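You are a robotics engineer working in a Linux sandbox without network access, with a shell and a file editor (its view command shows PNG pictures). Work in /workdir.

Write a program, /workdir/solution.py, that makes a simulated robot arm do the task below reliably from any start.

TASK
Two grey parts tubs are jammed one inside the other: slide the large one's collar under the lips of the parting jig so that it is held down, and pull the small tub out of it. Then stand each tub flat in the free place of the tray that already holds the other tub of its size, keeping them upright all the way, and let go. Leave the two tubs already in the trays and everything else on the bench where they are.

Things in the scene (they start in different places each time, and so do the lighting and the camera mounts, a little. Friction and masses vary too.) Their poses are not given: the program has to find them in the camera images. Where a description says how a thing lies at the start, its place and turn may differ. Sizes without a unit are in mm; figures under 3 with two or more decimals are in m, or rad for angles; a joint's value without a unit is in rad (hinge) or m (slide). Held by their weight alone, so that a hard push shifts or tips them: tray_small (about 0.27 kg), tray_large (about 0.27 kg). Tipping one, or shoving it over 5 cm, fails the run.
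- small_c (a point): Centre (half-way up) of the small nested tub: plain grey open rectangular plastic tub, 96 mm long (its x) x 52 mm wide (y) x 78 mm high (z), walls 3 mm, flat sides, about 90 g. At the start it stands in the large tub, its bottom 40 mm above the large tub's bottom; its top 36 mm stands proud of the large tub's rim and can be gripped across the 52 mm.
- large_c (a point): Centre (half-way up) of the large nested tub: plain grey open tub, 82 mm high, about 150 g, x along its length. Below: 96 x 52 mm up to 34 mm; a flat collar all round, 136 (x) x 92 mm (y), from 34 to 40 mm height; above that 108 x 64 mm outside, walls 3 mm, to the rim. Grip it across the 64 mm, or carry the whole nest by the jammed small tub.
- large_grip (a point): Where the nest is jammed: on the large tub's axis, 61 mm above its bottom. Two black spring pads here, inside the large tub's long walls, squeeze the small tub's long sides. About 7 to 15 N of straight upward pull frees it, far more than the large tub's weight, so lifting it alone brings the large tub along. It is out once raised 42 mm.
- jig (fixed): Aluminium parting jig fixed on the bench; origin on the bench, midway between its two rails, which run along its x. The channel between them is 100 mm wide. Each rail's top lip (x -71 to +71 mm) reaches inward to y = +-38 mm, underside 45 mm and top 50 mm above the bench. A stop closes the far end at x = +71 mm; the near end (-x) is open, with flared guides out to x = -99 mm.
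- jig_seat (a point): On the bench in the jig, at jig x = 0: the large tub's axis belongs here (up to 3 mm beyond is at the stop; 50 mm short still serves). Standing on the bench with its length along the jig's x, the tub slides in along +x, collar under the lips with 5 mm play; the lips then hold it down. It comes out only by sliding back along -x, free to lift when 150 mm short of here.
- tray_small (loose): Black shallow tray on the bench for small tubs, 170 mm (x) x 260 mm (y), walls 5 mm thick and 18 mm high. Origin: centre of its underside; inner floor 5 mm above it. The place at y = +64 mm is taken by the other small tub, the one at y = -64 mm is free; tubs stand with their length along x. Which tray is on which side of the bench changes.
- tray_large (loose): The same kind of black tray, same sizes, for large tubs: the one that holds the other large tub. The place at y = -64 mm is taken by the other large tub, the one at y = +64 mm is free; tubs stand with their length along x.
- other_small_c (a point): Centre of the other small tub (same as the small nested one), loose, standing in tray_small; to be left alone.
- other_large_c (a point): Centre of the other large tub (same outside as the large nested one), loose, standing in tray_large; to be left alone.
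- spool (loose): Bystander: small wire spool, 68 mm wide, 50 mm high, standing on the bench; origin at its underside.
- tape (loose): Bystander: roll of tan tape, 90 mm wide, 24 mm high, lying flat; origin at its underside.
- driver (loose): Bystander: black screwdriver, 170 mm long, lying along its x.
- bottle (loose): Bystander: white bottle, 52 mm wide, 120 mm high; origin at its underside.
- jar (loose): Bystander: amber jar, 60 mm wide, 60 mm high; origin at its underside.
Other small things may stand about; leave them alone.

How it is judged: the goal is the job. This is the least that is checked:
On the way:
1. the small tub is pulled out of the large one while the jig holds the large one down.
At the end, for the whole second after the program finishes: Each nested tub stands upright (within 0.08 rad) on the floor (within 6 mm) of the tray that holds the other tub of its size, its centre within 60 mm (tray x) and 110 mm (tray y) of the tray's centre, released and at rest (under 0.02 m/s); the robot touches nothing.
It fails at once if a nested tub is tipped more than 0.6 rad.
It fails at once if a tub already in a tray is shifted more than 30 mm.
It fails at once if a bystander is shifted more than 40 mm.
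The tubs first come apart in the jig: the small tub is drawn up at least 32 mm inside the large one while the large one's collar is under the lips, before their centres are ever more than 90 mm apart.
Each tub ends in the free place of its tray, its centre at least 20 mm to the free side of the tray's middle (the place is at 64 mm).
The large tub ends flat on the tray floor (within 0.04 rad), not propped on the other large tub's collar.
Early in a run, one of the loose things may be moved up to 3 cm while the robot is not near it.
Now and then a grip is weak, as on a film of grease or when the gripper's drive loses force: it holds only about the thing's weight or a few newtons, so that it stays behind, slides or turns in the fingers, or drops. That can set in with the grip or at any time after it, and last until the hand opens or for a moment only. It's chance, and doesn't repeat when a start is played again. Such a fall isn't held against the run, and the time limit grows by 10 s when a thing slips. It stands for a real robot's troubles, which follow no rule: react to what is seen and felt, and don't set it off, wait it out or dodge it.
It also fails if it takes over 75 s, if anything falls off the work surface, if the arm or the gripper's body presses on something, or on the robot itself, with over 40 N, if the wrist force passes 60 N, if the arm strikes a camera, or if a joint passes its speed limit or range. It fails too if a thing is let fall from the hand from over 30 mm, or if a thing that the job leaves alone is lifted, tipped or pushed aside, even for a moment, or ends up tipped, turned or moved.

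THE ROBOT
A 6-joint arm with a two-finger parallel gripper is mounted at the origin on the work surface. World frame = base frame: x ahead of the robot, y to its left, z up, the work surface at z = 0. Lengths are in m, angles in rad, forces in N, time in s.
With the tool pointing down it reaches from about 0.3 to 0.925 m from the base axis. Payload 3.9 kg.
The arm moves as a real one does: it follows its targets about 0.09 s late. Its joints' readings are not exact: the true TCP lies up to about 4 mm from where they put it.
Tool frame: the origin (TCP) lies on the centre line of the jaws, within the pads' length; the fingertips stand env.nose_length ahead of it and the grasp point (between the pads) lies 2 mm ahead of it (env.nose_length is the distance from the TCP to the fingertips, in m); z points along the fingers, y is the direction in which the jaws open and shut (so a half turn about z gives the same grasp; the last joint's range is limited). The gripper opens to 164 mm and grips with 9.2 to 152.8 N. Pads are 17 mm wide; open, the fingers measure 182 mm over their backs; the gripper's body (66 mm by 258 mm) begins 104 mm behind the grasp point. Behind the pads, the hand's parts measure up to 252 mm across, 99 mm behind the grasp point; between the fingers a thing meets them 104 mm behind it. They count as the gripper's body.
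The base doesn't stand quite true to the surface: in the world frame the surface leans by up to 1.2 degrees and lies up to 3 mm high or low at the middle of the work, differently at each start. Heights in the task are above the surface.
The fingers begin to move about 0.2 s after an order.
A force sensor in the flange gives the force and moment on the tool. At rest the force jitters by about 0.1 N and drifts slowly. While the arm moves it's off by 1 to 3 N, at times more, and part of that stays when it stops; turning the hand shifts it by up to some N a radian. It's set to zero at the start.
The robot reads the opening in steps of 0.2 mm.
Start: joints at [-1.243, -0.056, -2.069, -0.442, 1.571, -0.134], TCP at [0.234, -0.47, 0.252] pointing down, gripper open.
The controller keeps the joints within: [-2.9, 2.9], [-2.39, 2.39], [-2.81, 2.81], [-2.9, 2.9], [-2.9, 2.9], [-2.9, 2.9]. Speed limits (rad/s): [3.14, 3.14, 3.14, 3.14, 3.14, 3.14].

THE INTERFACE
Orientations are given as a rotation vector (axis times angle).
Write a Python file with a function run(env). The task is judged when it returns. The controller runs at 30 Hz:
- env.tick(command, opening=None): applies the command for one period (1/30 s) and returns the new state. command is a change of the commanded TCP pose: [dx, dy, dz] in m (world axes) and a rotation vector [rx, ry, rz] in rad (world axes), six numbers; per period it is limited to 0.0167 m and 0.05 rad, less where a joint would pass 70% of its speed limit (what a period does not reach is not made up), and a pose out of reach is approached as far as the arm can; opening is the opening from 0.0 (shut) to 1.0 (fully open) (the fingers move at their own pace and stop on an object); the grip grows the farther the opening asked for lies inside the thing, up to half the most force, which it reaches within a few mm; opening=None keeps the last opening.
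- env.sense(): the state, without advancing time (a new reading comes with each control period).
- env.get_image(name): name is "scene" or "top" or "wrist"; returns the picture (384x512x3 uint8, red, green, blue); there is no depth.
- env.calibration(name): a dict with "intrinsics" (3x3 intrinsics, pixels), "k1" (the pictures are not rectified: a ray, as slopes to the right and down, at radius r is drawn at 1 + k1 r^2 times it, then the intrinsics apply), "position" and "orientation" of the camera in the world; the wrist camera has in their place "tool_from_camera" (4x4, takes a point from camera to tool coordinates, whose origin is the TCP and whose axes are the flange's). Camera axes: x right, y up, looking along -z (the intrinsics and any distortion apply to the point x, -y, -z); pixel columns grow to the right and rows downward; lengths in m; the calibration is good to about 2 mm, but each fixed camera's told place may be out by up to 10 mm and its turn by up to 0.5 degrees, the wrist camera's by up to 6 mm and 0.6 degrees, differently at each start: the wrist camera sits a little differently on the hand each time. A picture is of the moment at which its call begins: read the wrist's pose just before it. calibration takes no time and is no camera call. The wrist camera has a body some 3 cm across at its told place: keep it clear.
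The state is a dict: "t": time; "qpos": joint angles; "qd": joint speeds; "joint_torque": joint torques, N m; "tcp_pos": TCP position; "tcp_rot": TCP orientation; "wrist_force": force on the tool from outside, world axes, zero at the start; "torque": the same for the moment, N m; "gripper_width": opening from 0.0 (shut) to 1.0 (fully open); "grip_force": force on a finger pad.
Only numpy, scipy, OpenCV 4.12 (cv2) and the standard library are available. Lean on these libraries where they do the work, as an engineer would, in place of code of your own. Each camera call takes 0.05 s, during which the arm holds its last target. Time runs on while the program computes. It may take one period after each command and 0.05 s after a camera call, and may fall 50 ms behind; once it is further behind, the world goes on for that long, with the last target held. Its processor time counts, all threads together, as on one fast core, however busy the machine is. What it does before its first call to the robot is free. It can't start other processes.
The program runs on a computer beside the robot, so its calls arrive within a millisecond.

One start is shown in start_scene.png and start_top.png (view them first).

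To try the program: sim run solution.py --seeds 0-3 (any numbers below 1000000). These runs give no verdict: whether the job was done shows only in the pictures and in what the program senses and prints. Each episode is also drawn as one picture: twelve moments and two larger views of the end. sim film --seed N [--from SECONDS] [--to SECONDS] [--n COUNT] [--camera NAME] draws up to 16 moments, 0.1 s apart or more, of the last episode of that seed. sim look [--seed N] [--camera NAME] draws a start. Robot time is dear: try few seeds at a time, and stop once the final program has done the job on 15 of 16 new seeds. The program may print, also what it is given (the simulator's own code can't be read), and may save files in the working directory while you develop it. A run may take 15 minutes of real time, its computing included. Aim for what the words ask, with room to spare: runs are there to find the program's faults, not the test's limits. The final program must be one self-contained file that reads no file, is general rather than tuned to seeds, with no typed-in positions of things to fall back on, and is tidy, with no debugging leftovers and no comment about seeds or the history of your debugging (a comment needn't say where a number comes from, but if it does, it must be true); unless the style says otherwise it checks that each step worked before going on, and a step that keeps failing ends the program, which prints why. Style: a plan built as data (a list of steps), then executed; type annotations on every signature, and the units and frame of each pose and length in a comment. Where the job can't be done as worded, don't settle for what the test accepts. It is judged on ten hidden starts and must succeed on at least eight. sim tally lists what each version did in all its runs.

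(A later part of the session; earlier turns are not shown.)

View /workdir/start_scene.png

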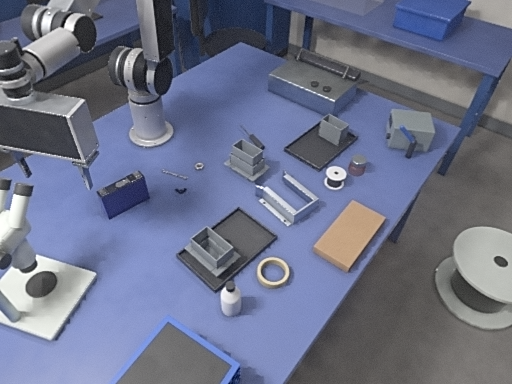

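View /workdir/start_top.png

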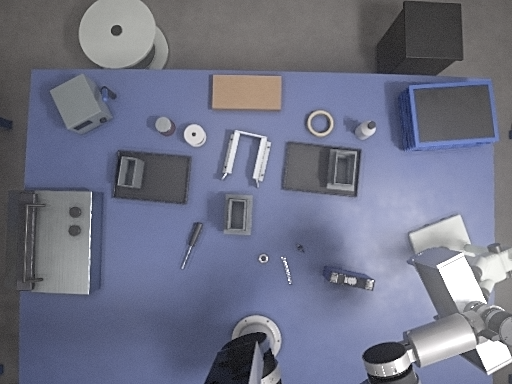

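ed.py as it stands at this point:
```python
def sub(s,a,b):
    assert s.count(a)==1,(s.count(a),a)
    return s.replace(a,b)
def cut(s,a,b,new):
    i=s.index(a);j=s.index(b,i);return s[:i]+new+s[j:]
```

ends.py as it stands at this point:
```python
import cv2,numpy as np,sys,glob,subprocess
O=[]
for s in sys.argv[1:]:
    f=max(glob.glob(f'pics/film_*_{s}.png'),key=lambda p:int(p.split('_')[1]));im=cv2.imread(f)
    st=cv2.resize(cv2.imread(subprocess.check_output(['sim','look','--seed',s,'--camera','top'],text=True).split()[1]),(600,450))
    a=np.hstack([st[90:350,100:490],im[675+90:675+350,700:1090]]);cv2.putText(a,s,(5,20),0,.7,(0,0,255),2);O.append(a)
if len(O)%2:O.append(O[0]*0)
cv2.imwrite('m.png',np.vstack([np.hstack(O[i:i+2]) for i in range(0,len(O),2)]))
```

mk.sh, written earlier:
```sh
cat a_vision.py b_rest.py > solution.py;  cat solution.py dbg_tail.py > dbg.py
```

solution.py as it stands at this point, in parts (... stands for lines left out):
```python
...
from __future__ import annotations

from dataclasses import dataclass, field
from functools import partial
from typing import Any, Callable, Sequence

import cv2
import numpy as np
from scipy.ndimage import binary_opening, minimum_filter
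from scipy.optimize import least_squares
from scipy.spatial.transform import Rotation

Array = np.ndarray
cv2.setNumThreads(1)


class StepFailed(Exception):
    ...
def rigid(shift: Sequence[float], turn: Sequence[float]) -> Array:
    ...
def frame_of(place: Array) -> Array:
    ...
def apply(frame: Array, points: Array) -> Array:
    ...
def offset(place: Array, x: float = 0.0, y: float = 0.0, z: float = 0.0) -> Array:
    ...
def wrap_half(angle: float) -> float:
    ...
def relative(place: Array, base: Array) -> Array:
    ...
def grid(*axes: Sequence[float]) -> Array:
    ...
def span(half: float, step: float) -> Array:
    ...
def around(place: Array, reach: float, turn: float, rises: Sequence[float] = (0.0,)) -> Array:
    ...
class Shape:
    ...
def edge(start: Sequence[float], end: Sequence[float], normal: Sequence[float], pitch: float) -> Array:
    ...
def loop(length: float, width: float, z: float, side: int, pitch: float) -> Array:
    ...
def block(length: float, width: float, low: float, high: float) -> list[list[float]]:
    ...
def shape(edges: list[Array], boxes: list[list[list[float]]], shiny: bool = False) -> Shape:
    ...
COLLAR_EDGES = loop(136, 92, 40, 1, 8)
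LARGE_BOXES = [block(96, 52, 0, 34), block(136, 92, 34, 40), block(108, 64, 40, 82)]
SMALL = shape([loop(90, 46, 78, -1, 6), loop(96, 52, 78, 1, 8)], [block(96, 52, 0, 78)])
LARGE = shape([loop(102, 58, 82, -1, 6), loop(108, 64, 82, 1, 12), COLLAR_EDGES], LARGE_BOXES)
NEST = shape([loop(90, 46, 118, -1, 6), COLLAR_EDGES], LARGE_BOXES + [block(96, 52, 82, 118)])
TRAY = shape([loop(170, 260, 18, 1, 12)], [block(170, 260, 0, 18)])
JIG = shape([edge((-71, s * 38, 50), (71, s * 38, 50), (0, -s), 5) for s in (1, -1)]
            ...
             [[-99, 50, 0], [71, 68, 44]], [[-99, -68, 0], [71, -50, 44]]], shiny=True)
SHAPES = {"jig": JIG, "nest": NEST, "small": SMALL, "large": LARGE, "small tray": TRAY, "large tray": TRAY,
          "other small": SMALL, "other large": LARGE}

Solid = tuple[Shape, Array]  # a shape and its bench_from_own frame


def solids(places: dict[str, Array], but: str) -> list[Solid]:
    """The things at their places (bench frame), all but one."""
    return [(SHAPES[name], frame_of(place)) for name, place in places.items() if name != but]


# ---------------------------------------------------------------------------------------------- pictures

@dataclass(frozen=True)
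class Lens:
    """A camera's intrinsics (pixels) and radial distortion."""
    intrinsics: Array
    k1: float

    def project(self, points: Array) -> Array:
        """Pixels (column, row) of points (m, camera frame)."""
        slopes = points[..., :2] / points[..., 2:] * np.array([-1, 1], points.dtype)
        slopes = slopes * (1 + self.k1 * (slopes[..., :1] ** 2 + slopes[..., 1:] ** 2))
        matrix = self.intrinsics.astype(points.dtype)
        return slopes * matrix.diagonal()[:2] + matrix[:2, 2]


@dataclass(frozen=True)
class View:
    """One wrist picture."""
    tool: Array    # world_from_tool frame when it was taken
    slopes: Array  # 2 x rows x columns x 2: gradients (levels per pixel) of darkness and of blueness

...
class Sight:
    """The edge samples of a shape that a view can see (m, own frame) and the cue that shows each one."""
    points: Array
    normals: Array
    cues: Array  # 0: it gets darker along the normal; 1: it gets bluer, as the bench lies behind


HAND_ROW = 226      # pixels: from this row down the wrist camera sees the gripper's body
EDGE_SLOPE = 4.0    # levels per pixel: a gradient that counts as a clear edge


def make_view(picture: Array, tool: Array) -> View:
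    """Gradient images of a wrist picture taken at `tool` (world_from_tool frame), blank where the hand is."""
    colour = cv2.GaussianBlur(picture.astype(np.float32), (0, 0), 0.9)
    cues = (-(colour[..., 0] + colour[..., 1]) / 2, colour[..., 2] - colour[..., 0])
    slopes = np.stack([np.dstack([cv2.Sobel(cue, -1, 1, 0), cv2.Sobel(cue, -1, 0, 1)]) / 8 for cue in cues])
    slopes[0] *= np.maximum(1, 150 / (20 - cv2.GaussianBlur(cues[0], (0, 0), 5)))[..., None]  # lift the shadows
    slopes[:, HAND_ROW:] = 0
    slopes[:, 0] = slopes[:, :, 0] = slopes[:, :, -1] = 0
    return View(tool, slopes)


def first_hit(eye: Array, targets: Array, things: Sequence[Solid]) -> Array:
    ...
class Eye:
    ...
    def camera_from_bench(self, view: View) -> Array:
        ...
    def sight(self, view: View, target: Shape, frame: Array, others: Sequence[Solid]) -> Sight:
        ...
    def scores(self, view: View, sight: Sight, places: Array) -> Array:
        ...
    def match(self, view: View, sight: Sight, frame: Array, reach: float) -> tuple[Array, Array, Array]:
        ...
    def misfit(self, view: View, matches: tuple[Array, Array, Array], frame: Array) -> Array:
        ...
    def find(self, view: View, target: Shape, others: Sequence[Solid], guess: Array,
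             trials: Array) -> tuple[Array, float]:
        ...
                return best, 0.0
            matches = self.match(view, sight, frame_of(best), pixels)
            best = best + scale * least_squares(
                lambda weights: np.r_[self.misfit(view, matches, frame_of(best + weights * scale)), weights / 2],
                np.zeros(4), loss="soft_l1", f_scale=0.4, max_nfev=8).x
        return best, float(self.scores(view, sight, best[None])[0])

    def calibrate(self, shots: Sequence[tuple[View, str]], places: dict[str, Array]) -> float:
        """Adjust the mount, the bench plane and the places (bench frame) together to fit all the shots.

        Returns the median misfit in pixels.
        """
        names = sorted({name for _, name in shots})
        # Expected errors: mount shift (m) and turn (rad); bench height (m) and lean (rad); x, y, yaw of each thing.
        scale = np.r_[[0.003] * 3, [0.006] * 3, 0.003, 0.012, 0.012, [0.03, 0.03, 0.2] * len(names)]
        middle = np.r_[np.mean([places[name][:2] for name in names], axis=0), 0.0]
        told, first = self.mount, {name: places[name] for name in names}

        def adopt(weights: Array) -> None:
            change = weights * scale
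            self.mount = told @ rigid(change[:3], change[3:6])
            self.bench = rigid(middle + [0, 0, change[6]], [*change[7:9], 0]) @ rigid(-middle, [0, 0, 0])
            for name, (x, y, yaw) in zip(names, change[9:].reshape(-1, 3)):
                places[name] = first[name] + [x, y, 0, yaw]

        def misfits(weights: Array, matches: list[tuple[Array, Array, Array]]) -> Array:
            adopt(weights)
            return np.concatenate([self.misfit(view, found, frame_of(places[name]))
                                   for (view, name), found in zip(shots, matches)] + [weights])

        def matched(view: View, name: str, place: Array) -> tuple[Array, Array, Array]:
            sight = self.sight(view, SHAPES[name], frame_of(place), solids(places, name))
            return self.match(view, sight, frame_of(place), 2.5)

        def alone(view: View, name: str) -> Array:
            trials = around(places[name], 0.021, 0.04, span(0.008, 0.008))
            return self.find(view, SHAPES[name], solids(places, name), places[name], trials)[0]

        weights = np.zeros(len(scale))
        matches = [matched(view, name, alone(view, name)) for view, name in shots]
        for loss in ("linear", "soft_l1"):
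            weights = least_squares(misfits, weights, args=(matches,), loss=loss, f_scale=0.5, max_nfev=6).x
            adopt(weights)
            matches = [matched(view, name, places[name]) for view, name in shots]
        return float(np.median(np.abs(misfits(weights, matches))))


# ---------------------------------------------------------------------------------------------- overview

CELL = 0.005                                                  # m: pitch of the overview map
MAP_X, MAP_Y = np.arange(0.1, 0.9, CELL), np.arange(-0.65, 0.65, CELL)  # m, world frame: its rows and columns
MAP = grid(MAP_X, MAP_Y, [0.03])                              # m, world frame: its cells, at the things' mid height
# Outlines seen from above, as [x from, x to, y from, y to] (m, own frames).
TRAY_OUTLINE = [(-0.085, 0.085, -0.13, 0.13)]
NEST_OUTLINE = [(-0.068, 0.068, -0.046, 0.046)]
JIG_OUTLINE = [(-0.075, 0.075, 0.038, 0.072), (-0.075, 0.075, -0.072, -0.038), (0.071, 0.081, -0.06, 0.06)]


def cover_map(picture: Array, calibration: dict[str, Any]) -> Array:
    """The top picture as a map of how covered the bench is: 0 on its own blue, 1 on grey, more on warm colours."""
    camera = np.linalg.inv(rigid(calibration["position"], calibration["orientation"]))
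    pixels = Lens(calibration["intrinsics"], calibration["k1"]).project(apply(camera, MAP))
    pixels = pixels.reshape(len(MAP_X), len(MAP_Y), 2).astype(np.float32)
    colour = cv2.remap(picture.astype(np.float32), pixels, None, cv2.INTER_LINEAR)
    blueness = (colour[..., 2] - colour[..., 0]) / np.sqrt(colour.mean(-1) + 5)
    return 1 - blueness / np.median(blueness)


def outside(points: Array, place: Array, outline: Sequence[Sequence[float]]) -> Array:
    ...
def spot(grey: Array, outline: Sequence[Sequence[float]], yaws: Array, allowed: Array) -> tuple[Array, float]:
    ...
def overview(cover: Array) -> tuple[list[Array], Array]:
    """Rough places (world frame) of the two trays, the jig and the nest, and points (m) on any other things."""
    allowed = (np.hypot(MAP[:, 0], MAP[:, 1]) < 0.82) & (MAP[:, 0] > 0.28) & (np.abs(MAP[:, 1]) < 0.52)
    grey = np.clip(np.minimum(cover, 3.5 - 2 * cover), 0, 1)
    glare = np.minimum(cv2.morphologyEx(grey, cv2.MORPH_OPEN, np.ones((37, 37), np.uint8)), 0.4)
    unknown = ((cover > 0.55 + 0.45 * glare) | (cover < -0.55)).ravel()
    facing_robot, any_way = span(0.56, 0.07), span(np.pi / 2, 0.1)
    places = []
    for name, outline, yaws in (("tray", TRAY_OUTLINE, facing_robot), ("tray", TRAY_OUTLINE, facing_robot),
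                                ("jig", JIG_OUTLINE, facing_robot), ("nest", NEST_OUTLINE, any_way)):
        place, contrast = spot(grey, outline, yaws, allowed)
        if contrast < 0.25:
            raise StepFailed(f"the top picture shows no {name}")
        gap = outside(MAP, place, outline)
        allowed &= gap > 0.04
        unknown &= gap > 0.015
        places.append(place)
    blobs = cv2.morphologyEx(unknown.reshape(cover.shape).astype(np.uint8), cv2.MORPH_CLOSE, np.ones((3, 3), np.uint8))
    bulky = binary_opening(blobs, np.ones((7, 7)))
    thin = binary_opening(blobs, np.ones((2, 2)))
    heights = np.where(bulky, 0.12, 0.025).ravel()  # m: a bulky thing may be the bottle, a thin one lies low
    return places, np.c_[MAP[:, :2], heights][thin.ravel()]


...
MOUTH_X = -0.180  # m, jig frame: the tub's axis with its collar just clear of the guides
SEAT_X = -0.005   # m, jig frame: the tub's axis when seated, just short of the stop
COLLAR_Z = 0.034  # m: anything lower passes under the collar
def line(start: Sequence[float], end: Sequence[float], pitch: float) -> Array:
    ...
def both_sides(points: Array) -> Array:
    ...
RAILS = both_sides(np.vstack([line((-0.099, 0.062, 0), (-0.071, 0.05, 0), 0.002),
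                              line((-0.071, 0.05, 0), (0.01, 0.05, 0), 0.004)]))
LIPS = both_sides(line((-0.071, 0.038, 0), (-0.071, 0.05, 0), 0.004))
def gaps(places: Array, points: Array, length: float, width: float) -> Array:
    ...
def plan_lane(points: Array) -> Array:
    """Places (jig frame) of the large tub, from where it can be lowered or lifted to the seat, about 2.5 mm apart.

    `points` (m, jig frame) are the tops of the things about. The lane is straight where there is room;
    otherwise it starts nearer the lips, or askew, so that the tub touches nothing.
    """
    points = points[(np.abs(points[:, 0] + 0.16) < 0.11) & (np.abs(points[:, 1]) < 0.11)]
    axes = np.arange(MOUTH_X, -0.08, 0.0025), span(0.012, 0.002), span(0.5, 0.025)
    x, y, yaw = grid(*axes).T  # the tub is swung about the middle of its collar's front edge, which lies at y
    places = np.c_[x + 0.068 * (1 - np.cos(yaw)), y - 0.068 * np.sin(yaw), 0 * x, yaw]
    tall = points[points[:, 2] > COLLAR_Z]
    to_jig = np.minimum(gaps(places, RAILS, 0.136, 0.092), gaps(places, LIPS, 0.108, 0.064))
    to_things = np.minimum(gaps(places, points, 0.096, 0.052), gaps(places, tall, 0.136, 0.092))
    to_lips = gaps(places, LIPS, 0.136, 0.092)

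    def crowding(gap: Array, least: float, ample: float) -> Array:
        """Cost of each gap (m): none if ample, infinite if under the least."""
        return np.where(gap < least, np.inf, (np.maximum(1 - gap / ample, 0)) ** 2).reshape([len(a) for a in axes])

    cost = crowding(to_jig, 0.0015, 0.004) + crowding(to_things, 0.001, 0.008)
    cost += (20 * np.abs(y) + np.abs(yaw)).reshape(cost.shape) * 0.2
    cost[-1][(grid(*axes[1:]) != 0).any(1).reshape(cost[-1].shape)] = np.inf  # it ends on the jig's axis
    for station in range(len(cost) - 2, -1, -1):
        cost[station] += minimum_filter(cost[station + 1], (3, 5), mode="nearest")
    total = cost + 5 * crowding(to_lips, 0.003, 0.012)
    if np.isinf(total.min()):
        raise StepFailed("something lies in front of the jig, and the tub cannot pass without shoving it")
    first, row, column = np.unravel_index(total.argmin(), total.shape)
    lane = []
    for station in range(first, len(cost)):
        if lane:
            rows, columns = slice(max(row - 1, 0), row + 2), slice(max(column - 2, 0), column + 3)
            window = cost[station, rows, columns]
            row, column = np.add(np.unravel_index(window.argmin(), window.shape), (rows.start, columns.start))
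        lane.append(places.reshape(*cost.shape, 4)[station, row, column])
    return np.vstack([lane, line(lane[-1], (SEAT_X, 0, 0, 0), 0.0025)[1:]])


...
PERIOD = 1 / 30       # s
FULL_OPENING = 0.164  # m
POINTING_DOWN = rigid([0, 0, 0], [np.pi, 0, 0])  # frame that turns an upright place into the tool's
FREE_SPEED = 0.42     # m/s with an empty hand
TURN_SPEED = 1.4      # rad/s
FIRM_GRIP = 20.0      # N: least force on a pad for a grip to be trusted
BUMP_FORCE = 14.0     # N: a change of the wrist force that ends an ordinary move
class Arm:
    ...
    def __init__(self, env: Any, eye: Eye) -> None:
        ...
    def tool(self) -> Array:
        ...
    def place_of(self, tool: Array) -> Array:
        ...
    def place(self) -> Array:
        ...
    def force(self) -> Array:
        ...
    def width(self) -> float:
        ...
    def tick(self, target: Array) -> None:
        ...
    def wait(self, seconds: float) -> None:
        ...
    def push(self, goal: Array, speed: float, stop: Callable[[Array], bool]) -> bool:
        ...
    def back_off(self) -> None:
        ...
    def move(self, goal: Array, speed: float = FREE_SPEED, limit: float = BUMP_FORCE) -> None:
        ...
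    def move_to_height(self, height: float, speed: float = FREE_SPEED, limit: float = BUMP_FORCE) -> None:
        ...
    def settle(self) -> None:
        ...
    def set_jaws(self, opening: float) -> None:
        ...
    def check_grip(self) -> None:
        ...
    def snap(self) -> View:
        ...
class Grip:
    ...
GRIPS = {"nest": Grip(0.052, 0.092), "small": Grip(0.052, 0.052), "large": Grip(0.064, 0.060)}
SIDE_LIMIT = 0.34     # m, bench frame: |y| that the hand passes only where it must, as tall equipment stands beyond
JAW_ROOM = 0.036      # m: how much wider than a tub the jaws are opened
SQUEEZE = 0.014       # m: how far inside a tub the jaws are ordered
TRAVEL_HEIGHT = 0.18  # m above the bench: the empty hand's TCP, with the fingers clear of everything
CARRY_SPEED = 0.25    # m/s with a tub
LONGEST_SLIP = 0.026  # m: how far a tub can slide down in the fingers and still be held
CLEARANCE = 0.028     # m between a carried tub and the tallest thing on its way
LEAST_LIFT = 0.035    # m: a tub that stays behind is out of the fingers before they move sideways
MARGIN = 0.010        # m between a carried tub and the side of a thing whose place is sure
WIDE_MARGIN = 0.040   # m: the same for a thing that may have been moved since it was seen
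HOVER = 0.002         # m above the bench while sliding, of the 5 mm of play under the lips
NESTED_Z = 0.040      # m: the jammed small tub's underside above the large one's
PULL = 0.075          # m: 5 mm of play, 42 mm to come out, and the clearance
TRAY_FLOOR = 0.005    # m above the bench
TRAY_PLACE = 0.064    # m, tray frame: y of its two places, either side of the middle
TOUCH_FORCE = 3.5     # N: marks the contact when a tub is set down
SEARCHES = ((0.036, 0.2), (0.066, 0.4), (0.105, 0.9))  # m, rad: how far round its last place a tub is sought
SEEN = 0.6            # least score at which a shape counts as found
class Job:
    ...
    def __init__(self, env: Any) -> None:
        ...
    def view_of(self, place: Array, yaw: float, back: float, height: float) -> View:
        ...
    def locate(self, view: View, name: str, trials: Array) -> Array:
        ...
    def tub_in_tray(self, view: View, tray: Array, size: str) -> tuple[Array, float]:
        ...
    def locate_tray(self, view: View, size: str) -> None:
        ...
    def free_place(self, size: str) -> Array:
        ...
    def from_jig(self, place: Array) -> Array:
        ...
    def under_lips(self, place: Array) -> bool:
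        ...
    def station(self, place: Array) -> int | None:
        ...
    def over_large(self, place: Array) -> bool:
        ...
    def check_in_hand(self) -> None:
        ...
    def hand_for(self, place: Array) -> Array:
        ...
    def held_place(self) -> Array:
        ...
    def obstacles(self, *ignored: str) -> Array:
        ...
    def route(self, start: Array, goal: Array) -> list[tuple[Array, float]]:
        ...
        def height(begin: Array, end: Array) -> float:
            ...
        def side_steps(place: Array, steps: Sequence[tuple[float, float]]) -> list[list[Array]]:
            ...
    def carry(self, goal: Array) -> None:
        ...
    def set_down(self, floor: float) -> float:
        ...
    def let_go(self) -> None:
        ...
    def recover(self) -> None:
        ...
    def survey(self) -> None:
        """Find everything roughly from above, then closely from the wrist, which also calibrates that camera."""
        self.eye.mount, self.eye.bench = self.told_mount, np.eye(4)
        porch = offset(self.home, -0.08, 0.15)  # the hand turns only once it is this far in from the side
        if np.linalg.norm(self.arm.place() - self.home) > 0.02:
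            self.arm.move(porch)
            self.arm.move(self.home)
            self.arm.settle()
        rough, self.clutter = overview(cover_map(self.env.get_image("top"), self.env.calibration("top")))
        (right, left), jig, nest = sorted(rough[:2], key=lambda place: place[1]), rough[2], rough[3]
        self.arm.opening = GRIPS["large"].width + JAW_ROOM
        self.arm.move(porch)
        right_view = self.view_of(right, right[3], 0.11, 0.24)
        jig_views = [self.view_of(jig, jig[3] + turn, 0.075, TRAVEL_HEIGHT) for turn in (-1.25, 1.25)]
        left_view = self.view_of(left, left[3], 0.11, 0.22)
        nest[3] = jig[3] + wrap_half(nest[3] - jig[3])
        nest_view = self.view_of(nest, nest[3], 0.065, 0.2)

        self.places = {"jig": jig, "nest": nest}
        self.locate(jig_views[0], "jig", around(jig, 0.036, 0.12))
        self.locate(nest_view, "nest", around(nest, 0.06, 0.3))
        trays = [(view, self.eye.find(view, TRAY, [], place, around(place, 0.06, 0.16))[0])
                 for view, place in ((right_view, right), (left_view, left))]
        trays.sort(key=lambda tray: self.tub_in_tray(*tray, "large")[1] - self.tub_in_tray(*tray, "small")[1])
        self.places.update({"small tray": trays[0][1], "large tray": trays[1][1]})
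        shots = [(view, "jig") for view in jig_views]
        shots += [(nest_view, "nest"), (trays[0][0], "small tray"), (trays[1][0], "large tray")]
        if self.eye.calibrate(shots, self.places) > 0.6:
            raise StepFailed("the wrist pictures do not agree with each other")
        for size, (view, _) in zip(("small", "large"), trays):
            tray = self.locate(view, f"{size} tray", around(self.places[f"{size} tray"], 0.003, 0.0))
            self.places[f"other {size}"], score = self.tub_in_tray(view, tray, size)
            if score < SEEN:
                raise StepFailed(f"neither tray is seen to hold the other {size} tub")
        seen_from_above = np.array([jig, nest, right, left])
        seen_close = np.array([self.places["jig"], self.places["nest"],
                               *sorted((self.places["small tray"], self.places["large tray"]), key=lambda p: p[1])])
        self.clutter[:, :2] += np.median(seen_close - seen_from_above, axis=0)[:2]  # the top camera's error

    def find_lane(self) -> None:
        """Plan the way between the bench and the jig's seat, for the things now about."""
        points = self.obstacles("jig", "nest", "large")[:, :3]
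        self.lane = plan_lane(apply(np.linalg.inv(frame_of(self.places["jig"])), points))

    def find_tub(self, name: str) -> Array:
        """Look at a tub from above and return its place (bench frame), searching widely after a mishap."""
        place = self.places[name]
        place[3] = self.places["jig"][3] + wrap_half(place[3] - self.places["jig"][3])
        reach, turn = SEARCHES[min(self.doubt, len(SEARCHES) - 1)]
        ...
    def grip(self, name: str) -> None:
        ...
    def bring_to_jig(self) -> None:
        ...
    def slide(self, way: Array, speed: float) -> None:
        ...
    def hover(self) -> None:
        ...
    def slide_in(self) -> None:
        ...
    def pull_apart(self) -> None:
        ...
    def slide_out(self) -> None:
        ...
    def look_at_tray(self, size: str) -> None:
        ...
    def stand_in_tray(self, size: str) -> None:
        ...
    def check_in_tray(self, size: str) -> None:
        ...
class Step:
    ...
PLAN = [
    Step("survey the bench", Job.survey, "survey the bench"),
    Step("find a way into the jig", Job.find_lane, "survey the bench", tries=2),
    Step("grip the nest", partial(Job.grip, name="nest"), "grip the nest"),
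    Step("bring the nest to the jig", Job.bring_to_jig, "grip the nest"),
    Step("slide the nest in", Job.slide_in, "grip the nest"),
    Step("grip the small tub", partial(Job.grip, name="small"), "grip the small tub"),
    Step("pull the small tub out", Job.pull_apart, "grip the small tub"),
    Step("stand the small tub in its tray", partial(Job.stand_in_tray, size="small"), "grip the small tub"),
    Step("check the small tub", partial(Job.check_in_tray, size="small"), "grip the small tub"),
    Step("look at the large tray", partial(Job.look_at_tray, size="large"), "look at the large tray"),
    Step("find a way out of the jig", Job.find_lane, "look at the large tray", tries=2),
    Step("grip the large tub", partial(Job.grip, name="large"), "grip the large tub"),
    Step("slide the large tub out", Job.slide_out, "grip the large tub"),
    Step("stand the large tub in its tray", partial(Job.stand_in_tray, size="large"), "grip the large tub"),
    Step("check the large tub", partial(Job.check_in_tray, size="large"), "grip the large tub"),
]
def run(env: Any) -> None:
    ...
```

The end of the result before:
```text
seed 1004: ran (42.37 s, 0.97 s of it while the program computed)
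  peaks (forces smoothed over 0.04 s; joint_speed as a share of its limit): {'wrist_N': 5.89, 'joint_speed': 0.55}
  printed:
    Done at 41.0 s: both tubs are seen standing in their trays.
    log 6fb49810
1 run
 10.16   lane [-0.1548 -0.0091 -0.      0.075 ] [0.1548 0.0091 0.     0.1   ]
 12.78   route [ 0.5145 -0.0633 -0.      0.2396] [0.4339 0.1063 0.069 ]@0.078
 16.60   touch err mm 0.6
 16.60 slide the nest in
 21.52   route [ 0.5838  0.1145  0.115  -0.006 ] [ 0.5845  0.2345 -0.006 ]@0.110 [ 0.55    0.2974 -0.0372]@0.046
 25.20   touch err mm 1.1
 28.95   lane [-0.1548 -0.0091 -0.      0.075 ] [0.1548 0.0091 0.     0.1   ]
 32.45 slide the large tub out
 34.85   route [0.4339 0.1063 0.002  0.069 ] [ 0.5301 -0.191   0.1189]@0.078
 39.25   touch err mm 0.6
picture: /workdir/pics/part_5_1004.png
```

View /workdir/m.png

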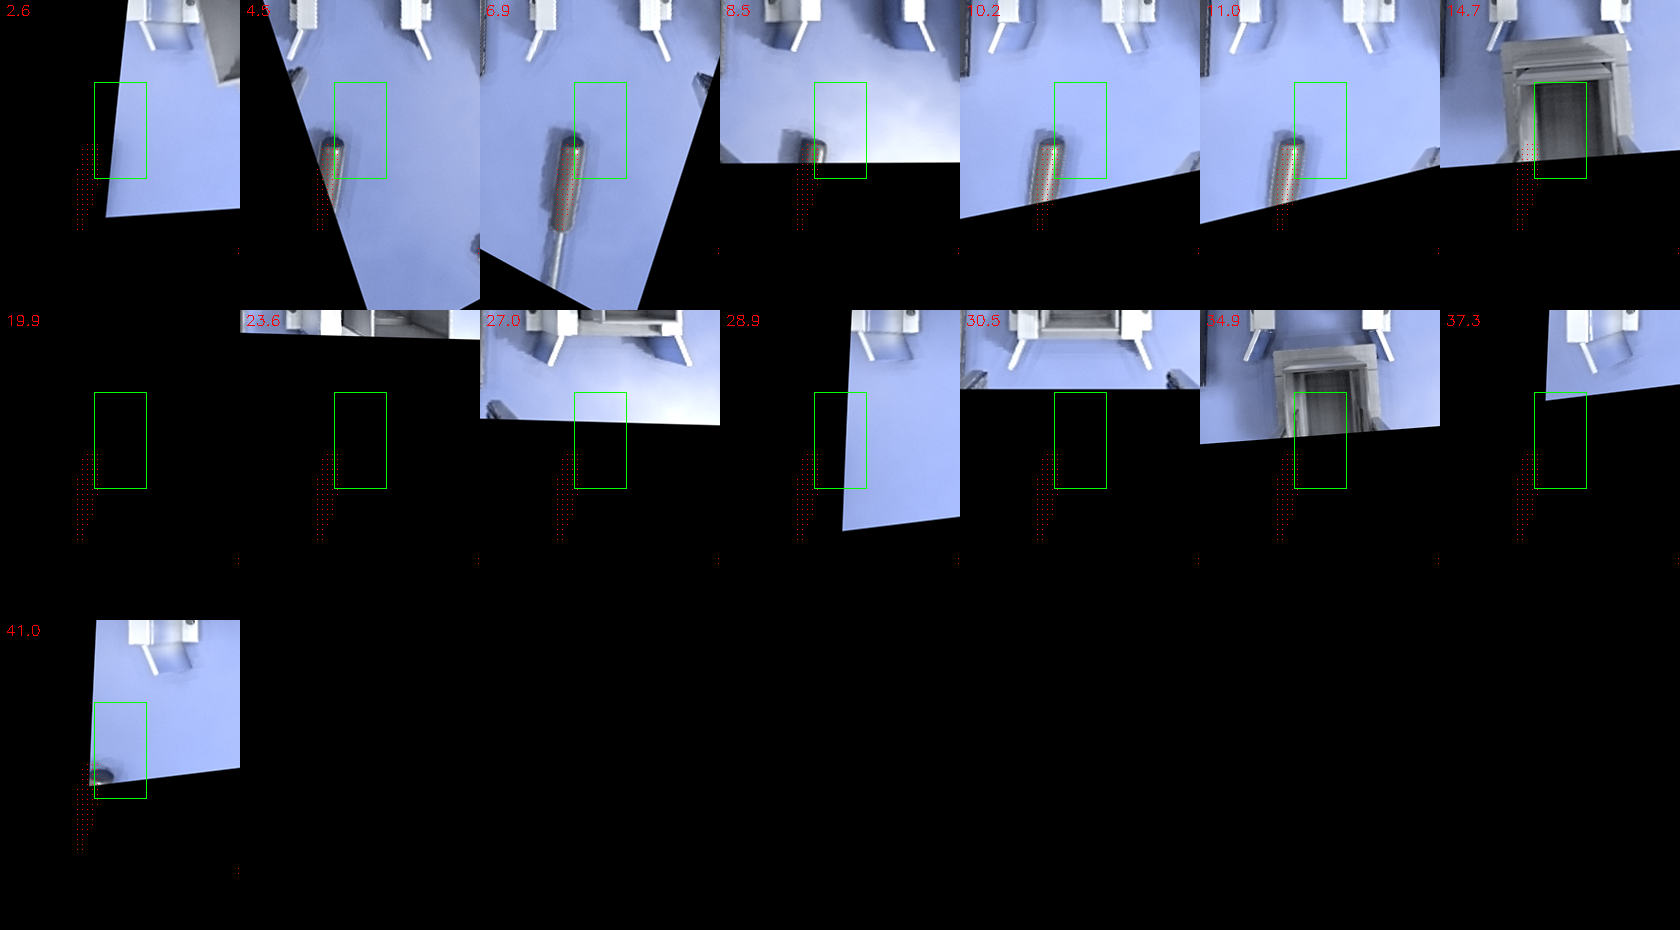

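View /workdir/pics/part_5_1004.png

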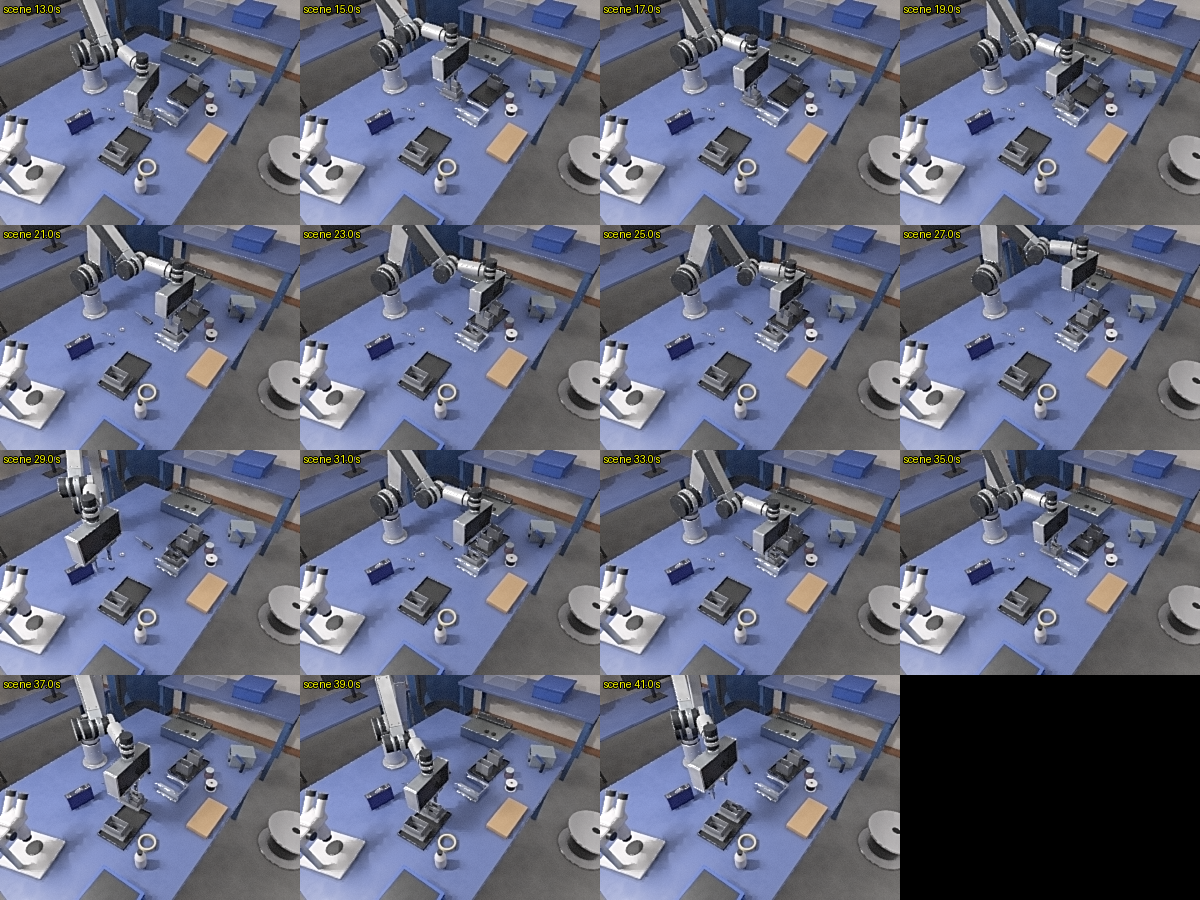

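```bash
cd /workdir; python3 - <<'E'
from ed import *
s=open('a_vision.py').read()
s=sub(s,'''    tool: Array    # world_from_tool frame when it was taken
    slopes: Array  # 2 x''','''    tool: Array    # world_from_tool frame when it was taken
    colour: Array  # rows x columns x 3: red, green, blue, slightly smoothed
    slopes: Array  # 2 x''')
s=sub(s,"return View(tool, slopes)","return View(tool, colour, slopes)")
s=sub(s,"EDGE_SLOPE = 4.0 ","FINGER_ROW = 208    # pixels: from this row down it may see a finger\nEDGE_SLOPE = 4.0 ")
s=sub(s,'''def make_view(''','''def uncovered(colour: Array) -> Array:
    """Blueness of each pixel as a share of the bench's, which fills most of them: 0 on grey. Shadows barely matter."""
    blueness = (colour[..., 2] - colour[..., 0]) / np.sqrt(colour.mean(-1) + 5)
    return blueness / np.median(blueness)


def make_view(''')
s=sub(s,'''    def calibrate(self''','''    def covered(self, views: Sequence[View], cells: Array, known: Sequence[Solid]) -> Array:
        """Which cells of a map (m, bench frame; rows x columns x 3) every view of them shows as not bare bench."""
        points = cells.reshape(-1, 3)
        dark, bare = np.zeros((2, *cells.shape[:2]), bool)
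        for view in views:
            camera, colour = self.camera_from_bench(view), view.colour[:FINGER_ROW]
            pixels = self.lens.project(apply(camera, points)).reshape(*cells.shape[:2], 2).astype(np.float32)
            hidden = np.isfinite(first_hit(np.linalg.inv(camera)[:3, 3], points, known)).reshape(cells.shape[:2])
            usable = ~binary_dilation(hidden, iterations=4) & (pixels > 1).all(-1)
            usable &= (pixels < [colour.shape[1] - 2, FINGER_ROW - 2]).all(-1)
            blue = cv2.remap(uncovered(colour), pixels, None, cv2.INTER_LINEAR) > 0.55
            glare = cv2.remap(colour[..., 2], pixels, None, cv2.INTER_LINEAR) > 235
            dark |= usable & ~blue & ~glare
            bare |= usable & blue
        return dark & ~bare

    def calibrate(self''')
s=sub(s,"import binary_opening,","import binary_dilation, binary_opening,")
s=sub(s,"from scipy.spatial.transform","from scipy.spatial import KDTree\nfrom scipy.spatial.transform")
open('a_vision.py','w').write(s)
s=open('b_rest.py').read()
s=sub(s,'''    colour = cv2.remap(picture.astype(np.float32), pixels, None, cv2.INTER_LINEAR)
    blueness = (colour[..., 2] - colour[..., 0]) / np.sqrt(colour.mean(-1) + 5)
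    return 1 - blueness / np.median(blueness)
''','''    return 1 - uncovered(cv2.remap(picture.astype(np.float32), pixels, None, cv2.INTER_LINEAR))
''')
s=sub(s,"np.where(bulky, 0.12, 0.025).ravel()  # m: a bulky thing may be the bottle, a thin one lies low","np.where(bulky, BULKY_Z, THIN_Z).ravel()")
s=sub(s,"# Outlines seen from above","BULKY_Z, THIN_Z = 0.12, 0.025  # m: heights assumed for a bulky bystander (the bottle's) and for a thin one\n# Outlines seen from above")
s=sub(s,'''  # the top camera's error
''','''  # the top camera's error
        self.trace_clutter([right_view, *jig_views, left_view, nest_view])

    def trace_clutter(self, views: Sequence[View]) -> None:
        """Add the outlines of bystanders in front of the jig as the wrist saw them; the top camera is too coarse."""
        along, across = np.arange(-0.27, -0.104, 0.002), span(0.11, 0.002)  # m, jig frame
        cells = apply(frame_of(self.places["jig"]), grid(along, across, [THIN_Z / 2])).reshape(len(along), -1, 3)
        covered = binary_opening(self.eye.covered(views, cells, solids(self.places, "")), np.ones((2, 2)))
        points = cells[covered] * [1, 1, 2]
        points = points[KDTree(self.clutter[:, :2]).query(points[:, :2])[0] < WIDE_MARGIN]
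        self.clutter = np.vstack([self.clutter, points])
''')
s=sub(s,"crowding(to_things, 0.001, 0.008)","crowding(to_things, 0.002, 0.01)")
s=sub(s,'''        points = cells[covered] * [1, 1, 2]
''','''        points = cells[covered & ~binary_erosion(covered)] + [0, 0, THIN_Z / 2]
''')
open('b_rest.py','w').write(s)
s=open('a_vision.py').read()
s=sub(s,"import binary_dilation, ","import binary_dilation, binary_erosion, ")
s=sub(s,'''def solids(places: dict[str, Array], but: str) -> list[Solid]:
    """The things at their places (bench frame), all but one."""''','''def solids(places: dict[str, Array], but: str | None = None) -> list[Solid]:
    """The things at their places (bench frame), leaving out the one named."""''')
open('a_vision.py','w').write(s)
s=open('b_rest.py').read().replace('solids(self.places, "")','solids(self.places)');open('b_rest.py','w').write(s)
E
sh mk.sh; awk 'length>120{print FILENAME": "FNR}' solution.py; python3 -m pyflakes solution.py
cat > t12.py <<'E'
from solution import *
import pickle,glob,time
np.set_printoptions(precision=3,suppress=True)
O=[]
for f in sorted(glob.glob('log/*.pkl')):
    L=pickle.load(open(f,'rb'))
    if len(L['imgs'])<8: continue
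    c=L['cal_wrist'];J=Job.__new__(Job);J.eye=eye=Eye(Lens(c['intrinsics'],c['k1']),L['mount'],L['bench']);J.confirmed=set()
    J.places={k:v for k,v in L['places'].items() if k not in('small','large')};jig=J.places['jig']
    V=[make_view(im,rigid(s['tcp_pos'],s['tcp_rot'])) for n,s,im in L['imgs'][1:6]]
    P,J.clutter=overview(cover_map(L['imgs'][0][2],L['cal_top']));J.clutter[:,:2]+=jig[:2]-P[2][:2];n=P[3];n[:2]+=jig[:2]-P[2][:2]
    J.places['nest']=eye.find(V[4],NEST,[],n,around(n,.04,.3))[0]
    k=len(J.clutter);t=time.process_time();J.trace_clutter(V);t=time.process_time()-t
    try: J.find_lane();ln=J.lane[0]
    except StepFailed: ln=None
    print(f,len(J.clutter)-k,ln,round(t,2))
    if len(J.clutter)>k:
        v=V[2];xs=np.arange(-.05,-.3,-.0007);ys=np.arange(.12,-.12,-.0007)
        uv=eye.lens.project(apply(eye.camera_from_bench(v)@frame_of(jig),grid(xs,ys,[.012]))).reshape(len(xs),len(ys),2).astype('f4')
        o=cv2.remap(v.colour[:228,:,::-1].astype('u1'),uv,None,cv2.INTER_CUBIC);px=lambda x,y:(int((.12-y)/.0007),int((-.05-x)/.0007))
        for i,p in enumerate(apply(np.linalg.inv(frame_of(jig)),J.clutter)): cv2.circle(o,px(*p[:2]),1,(0,0,255) if i<k else (0,255,255),-1)
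        if ln is not None:
          for p in J.lane[:20:4]: cv2.polylines(o,[np.array([px(*q[:2]) for q in apply(frame_of(p),np.array([[-.048,-.026,0],[-.048,.026,0],[.048,.026,0],[.048,-.026,0]]))])],True,(0,255,0))
        cv2.putText(o,f[4:12],(5,15),0,.5,(0,0,255));O.append(o)
while len(O)%5:O.append(O[0]*0)
cv2.imwrite('m.png',np.vstack([np.hstack(O[i:i+5]) for i in range(0,len(O),5)]))
E
OMP_NUM_THREADS=1 python3 t12.py
```

View /workdir/m.png

```text
log/00330f46.pkl 0 [-0.165 -0.041 -0.     0.475] 0.08
log/02b975f2.pkl 0 [-0.18  0.   -0.    0.  ] 0.08
log/052c2b8e.pkl 87 [-0.163  0.029 -0.    -0.35 ] 0.08
log/0dd61c7b.pkl 85 [-0.18  0.   -0.    0.  ] 0.08
log/5122d7c5.pkl 0 [-0.18  0.   -0.    0.  ] 0.08
log/6d4ebe3e.pkl 0 [-0.18  0.   -0.    0.  ] 0.08
log/6fb49810.pkl 92 [-0.157 -0.012 -0.     0.125] 0.08
log/72fb6f85.pkl 91 [-0.159  0.02  -0.    -0.2  ] 0.08
log/768b75c4.pkl 0 [-0.18  0.   -0.    0.  ] 0.08
log/781ac5e8.pkl 0 [-0.18  0.   -0.    0.  ] 0.08
log/868ba6ff.pkl 0 [-0.18  0.   -0.    0.  ] 0.08
log/a402e256.pkl 0 [-0.18  0.   -0.    0.  ] 0.08
log/a5adf76d.pkl 48 [-0.152 -0.004 -0.     0.025] 0.08
log/aaed3917.pkl 0 [-0.18  0.   -0.    0.  ] 0.08
log/b27f70ad.pkl 73 [-0.18  0.   -0.    0.  ] 0.08
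log/b531d690.pkl 0 [-0.157 -0.014 -0.     0.15 ] 0.08
log/beedece8.pkl 0 [-0.18  0.   -0.    0.  ] 0.08
log/c0d18e31.pkl 0 [-0.18  0.   -0.    0.  ] 0.08
log/d662948c.pkl 0 [-0.18  0.   -0.    0.  ] 0.08
log/e5f90f0f.pkl 0 [-0.18  0.   -0.    0.  ] 0.08
log/efdaa442.pkl 0 [-0.18  0.   -0.    0.  ] 0.08
```

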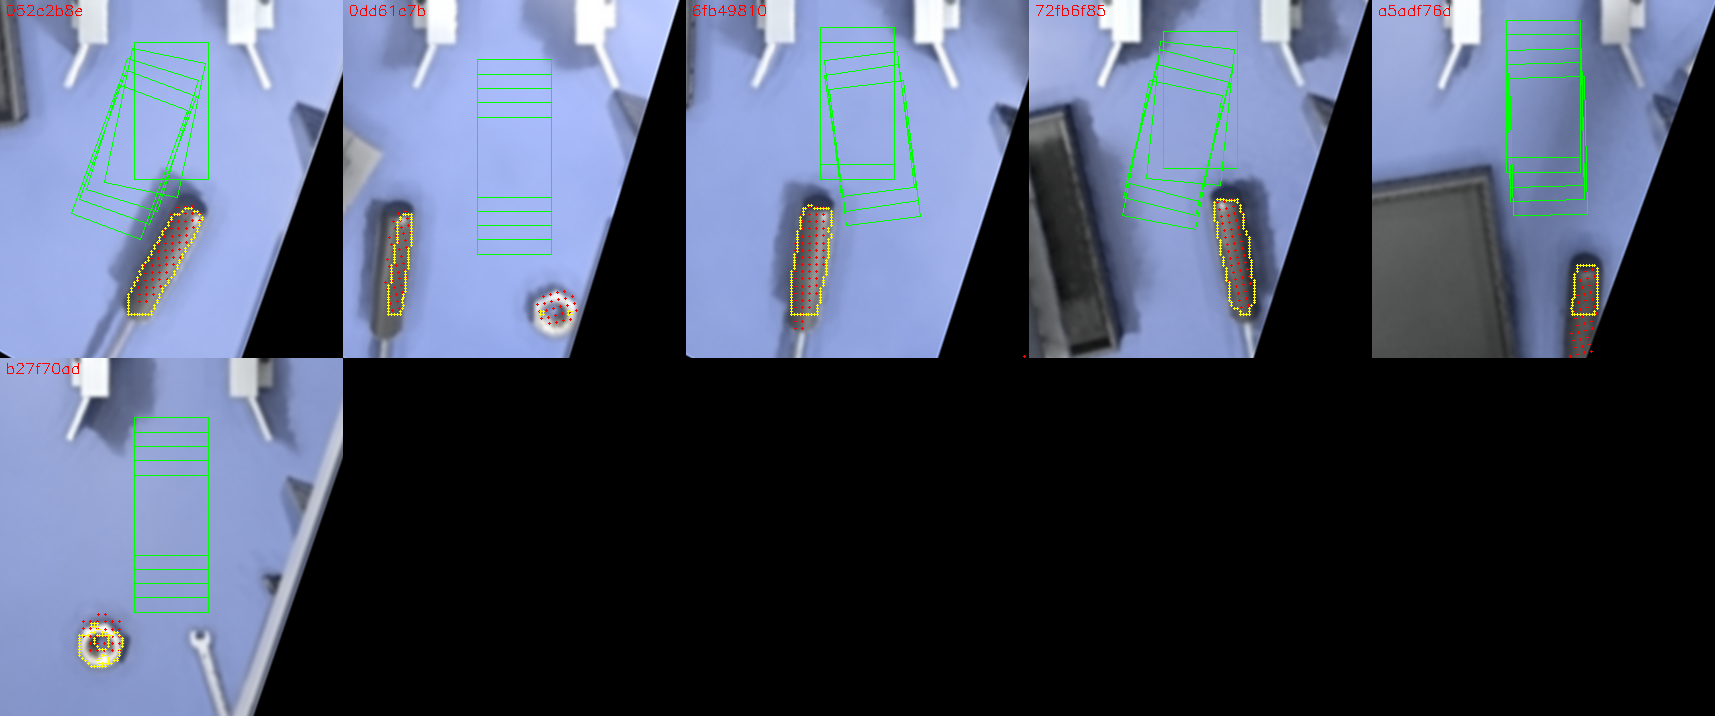

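```bash
cd /workdir; python3 - <<'E'
from ed import *
s=open('a_vision.py').read()
s=cut(s,"        dark, bare = np.zeros","    def calibrate",'''        grey, bare = np.zeros((2, *cells.shape[:2]), bool)
        for view in views:
            camera, blue = self.camera_from_bench(view), uncovered(view.colour[:FINGER_ROW])
            bench_blue = np.minimum(cv2.morphologyEx(blue, cv2.MORPH_CLOSE, np.ones((35, 35), np.uint8)), 1)
            pixels = self.lens.project(apply(camera, points)).reshape(*cells.shape[:2], 2).astype(np.float32)
            blue, bench_blue = (cv2.remap(image, pixels, None, cv2.INTER_LINEAR) for image in (blue, bench_blue))
            hidden = np.isfinite(first_hit(np.linalg.inv(camera)[:3, 3], points, known)).reshape(cells.shape[:2])
            usable = ~binary_dilation(hidden, np.ones((9, 9))) & (bench_blue > 0.4)  # in the picture, not in glare
            grey |= usable & (blue < 0.55 * bench_blue)
            bare |= usable & (blue >= 0.55 * bench_blue)
        return grey & ~bare

''')
s=sub(s,"from scipy.spatial import KDTree\n","")
open('a_vision.py','w').write(s)
s=open('b_rest.py').read()
s=cut(s,"        points = cells[covered &","    def find_lane",'''        padded = binary_dilation(covered, iterations=2)  # a glossy side mirrors the bench and so looks short
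        self.clutter = np.vstack([self.clutter, cells[padded & ~binary_erosion(padded)] + [0, 0, THIN_Z / 2]])

''')
open('b_rest.py','w').write(s)
E
sh mk.sh; awk 'length>120{print FILENAME": "FNR}' solution.py; python3 -m pyflakes solution.py;OMP_NUM_THREADS=1 python3 t12.py
```

View /workdir/m.png

```text
log/00330f46.pkl 0 [-0.165 -0.041 -0.     0.475] 0.07
log/02b975f2.pkl 0 [-0.18  0.   -0.    0.  ] 0.08
log/052c2b8e.pkl 95 [-0.163  0.033 -0.    -0.375] 0.08
log/0dd61c7b.pkl 115 [-0.18  0.   -0.    0.  ] 0.08
log/5122d7c5.pkl 0 [-0.18  0.   -0.    0.  ] 0.08
log/6d4ebe3e.pkl 0 [-0.18  0.   -0.    0.  ] 0.08
log/6fb49810.pkl 100 [-0.159 -0.016 -0.     0.175] 0.08
log/72fb6f85.pkl 98 [-0.16   0.023 -0.    -0.25 ] 0.08
log/768b75c4.pkl 0 [-0.18  0.   -0.    0.  ] 0.08
log/781ac5e8.pkl 0 [-0.18  0.   -0.    0.  ] 0.08
log/868ba6ff.pkl 0 [-0.18  0.   -0.    0.  ] 0.08
log/a402e256.pkl 0 [-0.18  0.   -0.    0.  ] 0.08
log/a5adf76d.pkl 56 [-0.152 -0.004 -0.     0.025] 0.08
log/aaed3917.pkl 0 [-0.18  0.   -0.    0.  ] 0.08
log/b27f70ad.pkl 109 [-0.18  0.   -0.    0.  ] 0.08
log/b531d690.pkl 0 [-0.157 -0.014 -0.     0.15 ] 0.08
log/beedece8.pkl 0 [-0.18  0.   -0.    0.  ] 0.08
log/c0d18e31.pkl 0 [-0.18  0.   -0.    0.  ] 0.08
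log/d662948c.pkl 0 [-0.18  0.   -0.    0.  ] 0.08
log/e5f90f0f.pkl 0 [-0.18  0.   -0.    0.  ] 0.08
log/efdaa442.pkl 0 [-0.18  0.   -0.    0.  ] 0.08
```

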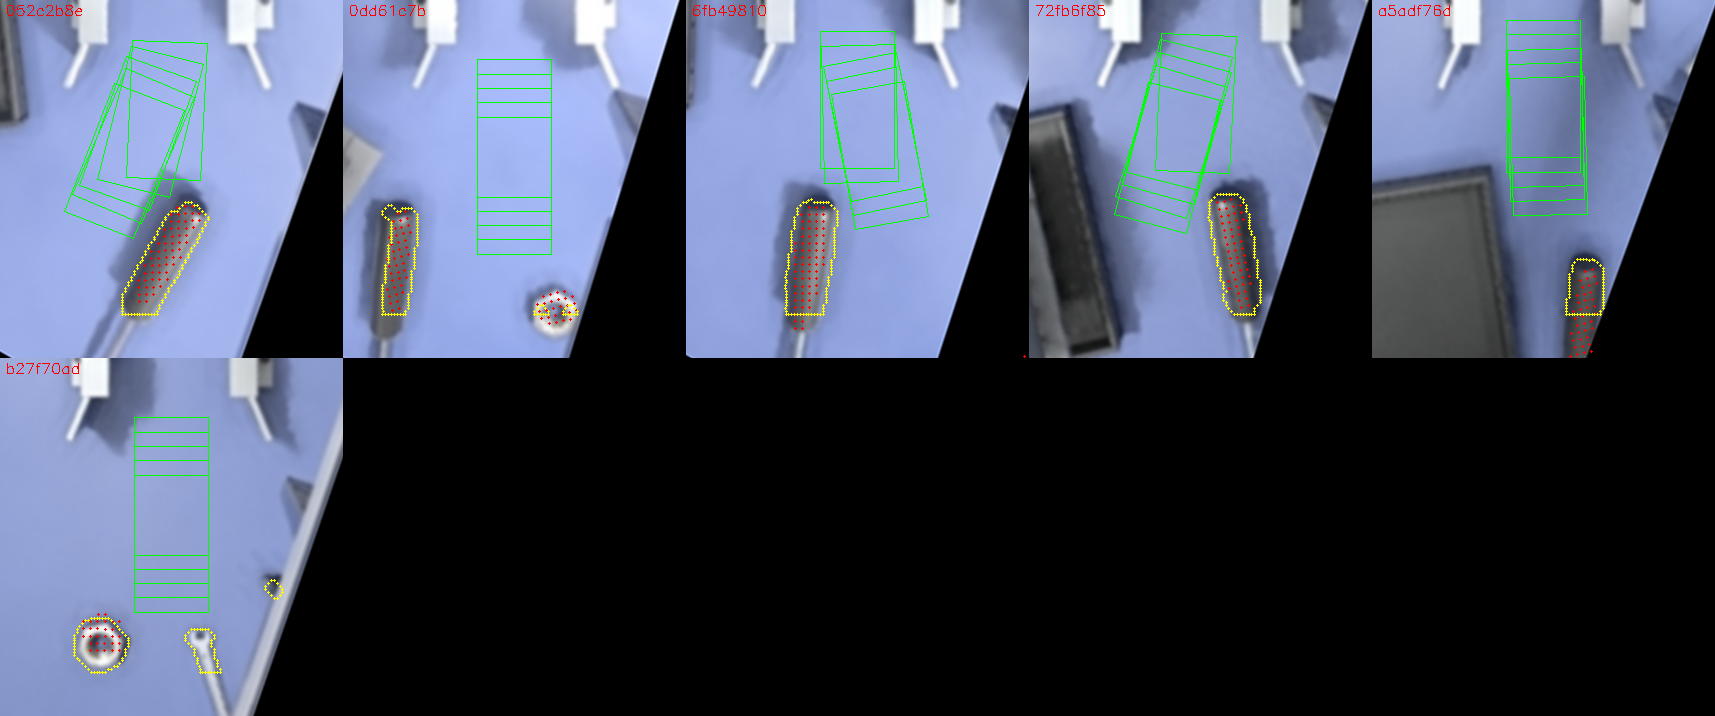

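```bash
cd /workdir; for s in 1004 95 137; do sim run solution.py --seeds $s | grep -v drawn; done; python3 ends.py 1004 95 137
```

View /workdir/m.png

```text
seed 1004: ran (46.97 s, 1.25 s of it while the program computed)
  peaks (forces smoothed over 0.04 s; joint_speed as a share of its limit): {'wrist_N': 6.54, 'joint_speed': 0.55}
  printed:
    16.4 s: could not bring the nest to the jig: the nest did not touch down at the bench's height
    Done at 45.6 s: both tubs are seen standing in their trays.
1 run
seed 95: ran (48.92 s, 1.22 s of it while the program computed)
  peaks (forces smoothed over 0.04 s; joint_speed as a share of its limit): {'wrist_N': 6.61, 'joint_speed': 0.56}
  printed:
    Done at 47.6 s: both tubs are seen standing in their trays.
1 run
seed 137: ran (24.64 s, 2.01 s of it while the program computed)
  peaks (forces smoothed over 0.04 s; joint_speed as a share of its limit): {'wrist_N': 3.25, 'joint_speed': 0.57}
  printed:
    9.7 s: could not find a way into the jig: something lies in front of the jig, and the tub cannot pass without shoving it
    22.6 s: could not find a way into the jig: something lies in front of the jig, and the tub cannot pass without shoving it
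    Stopped: 'find a way into the jig' failed 2 times.
1 run
```

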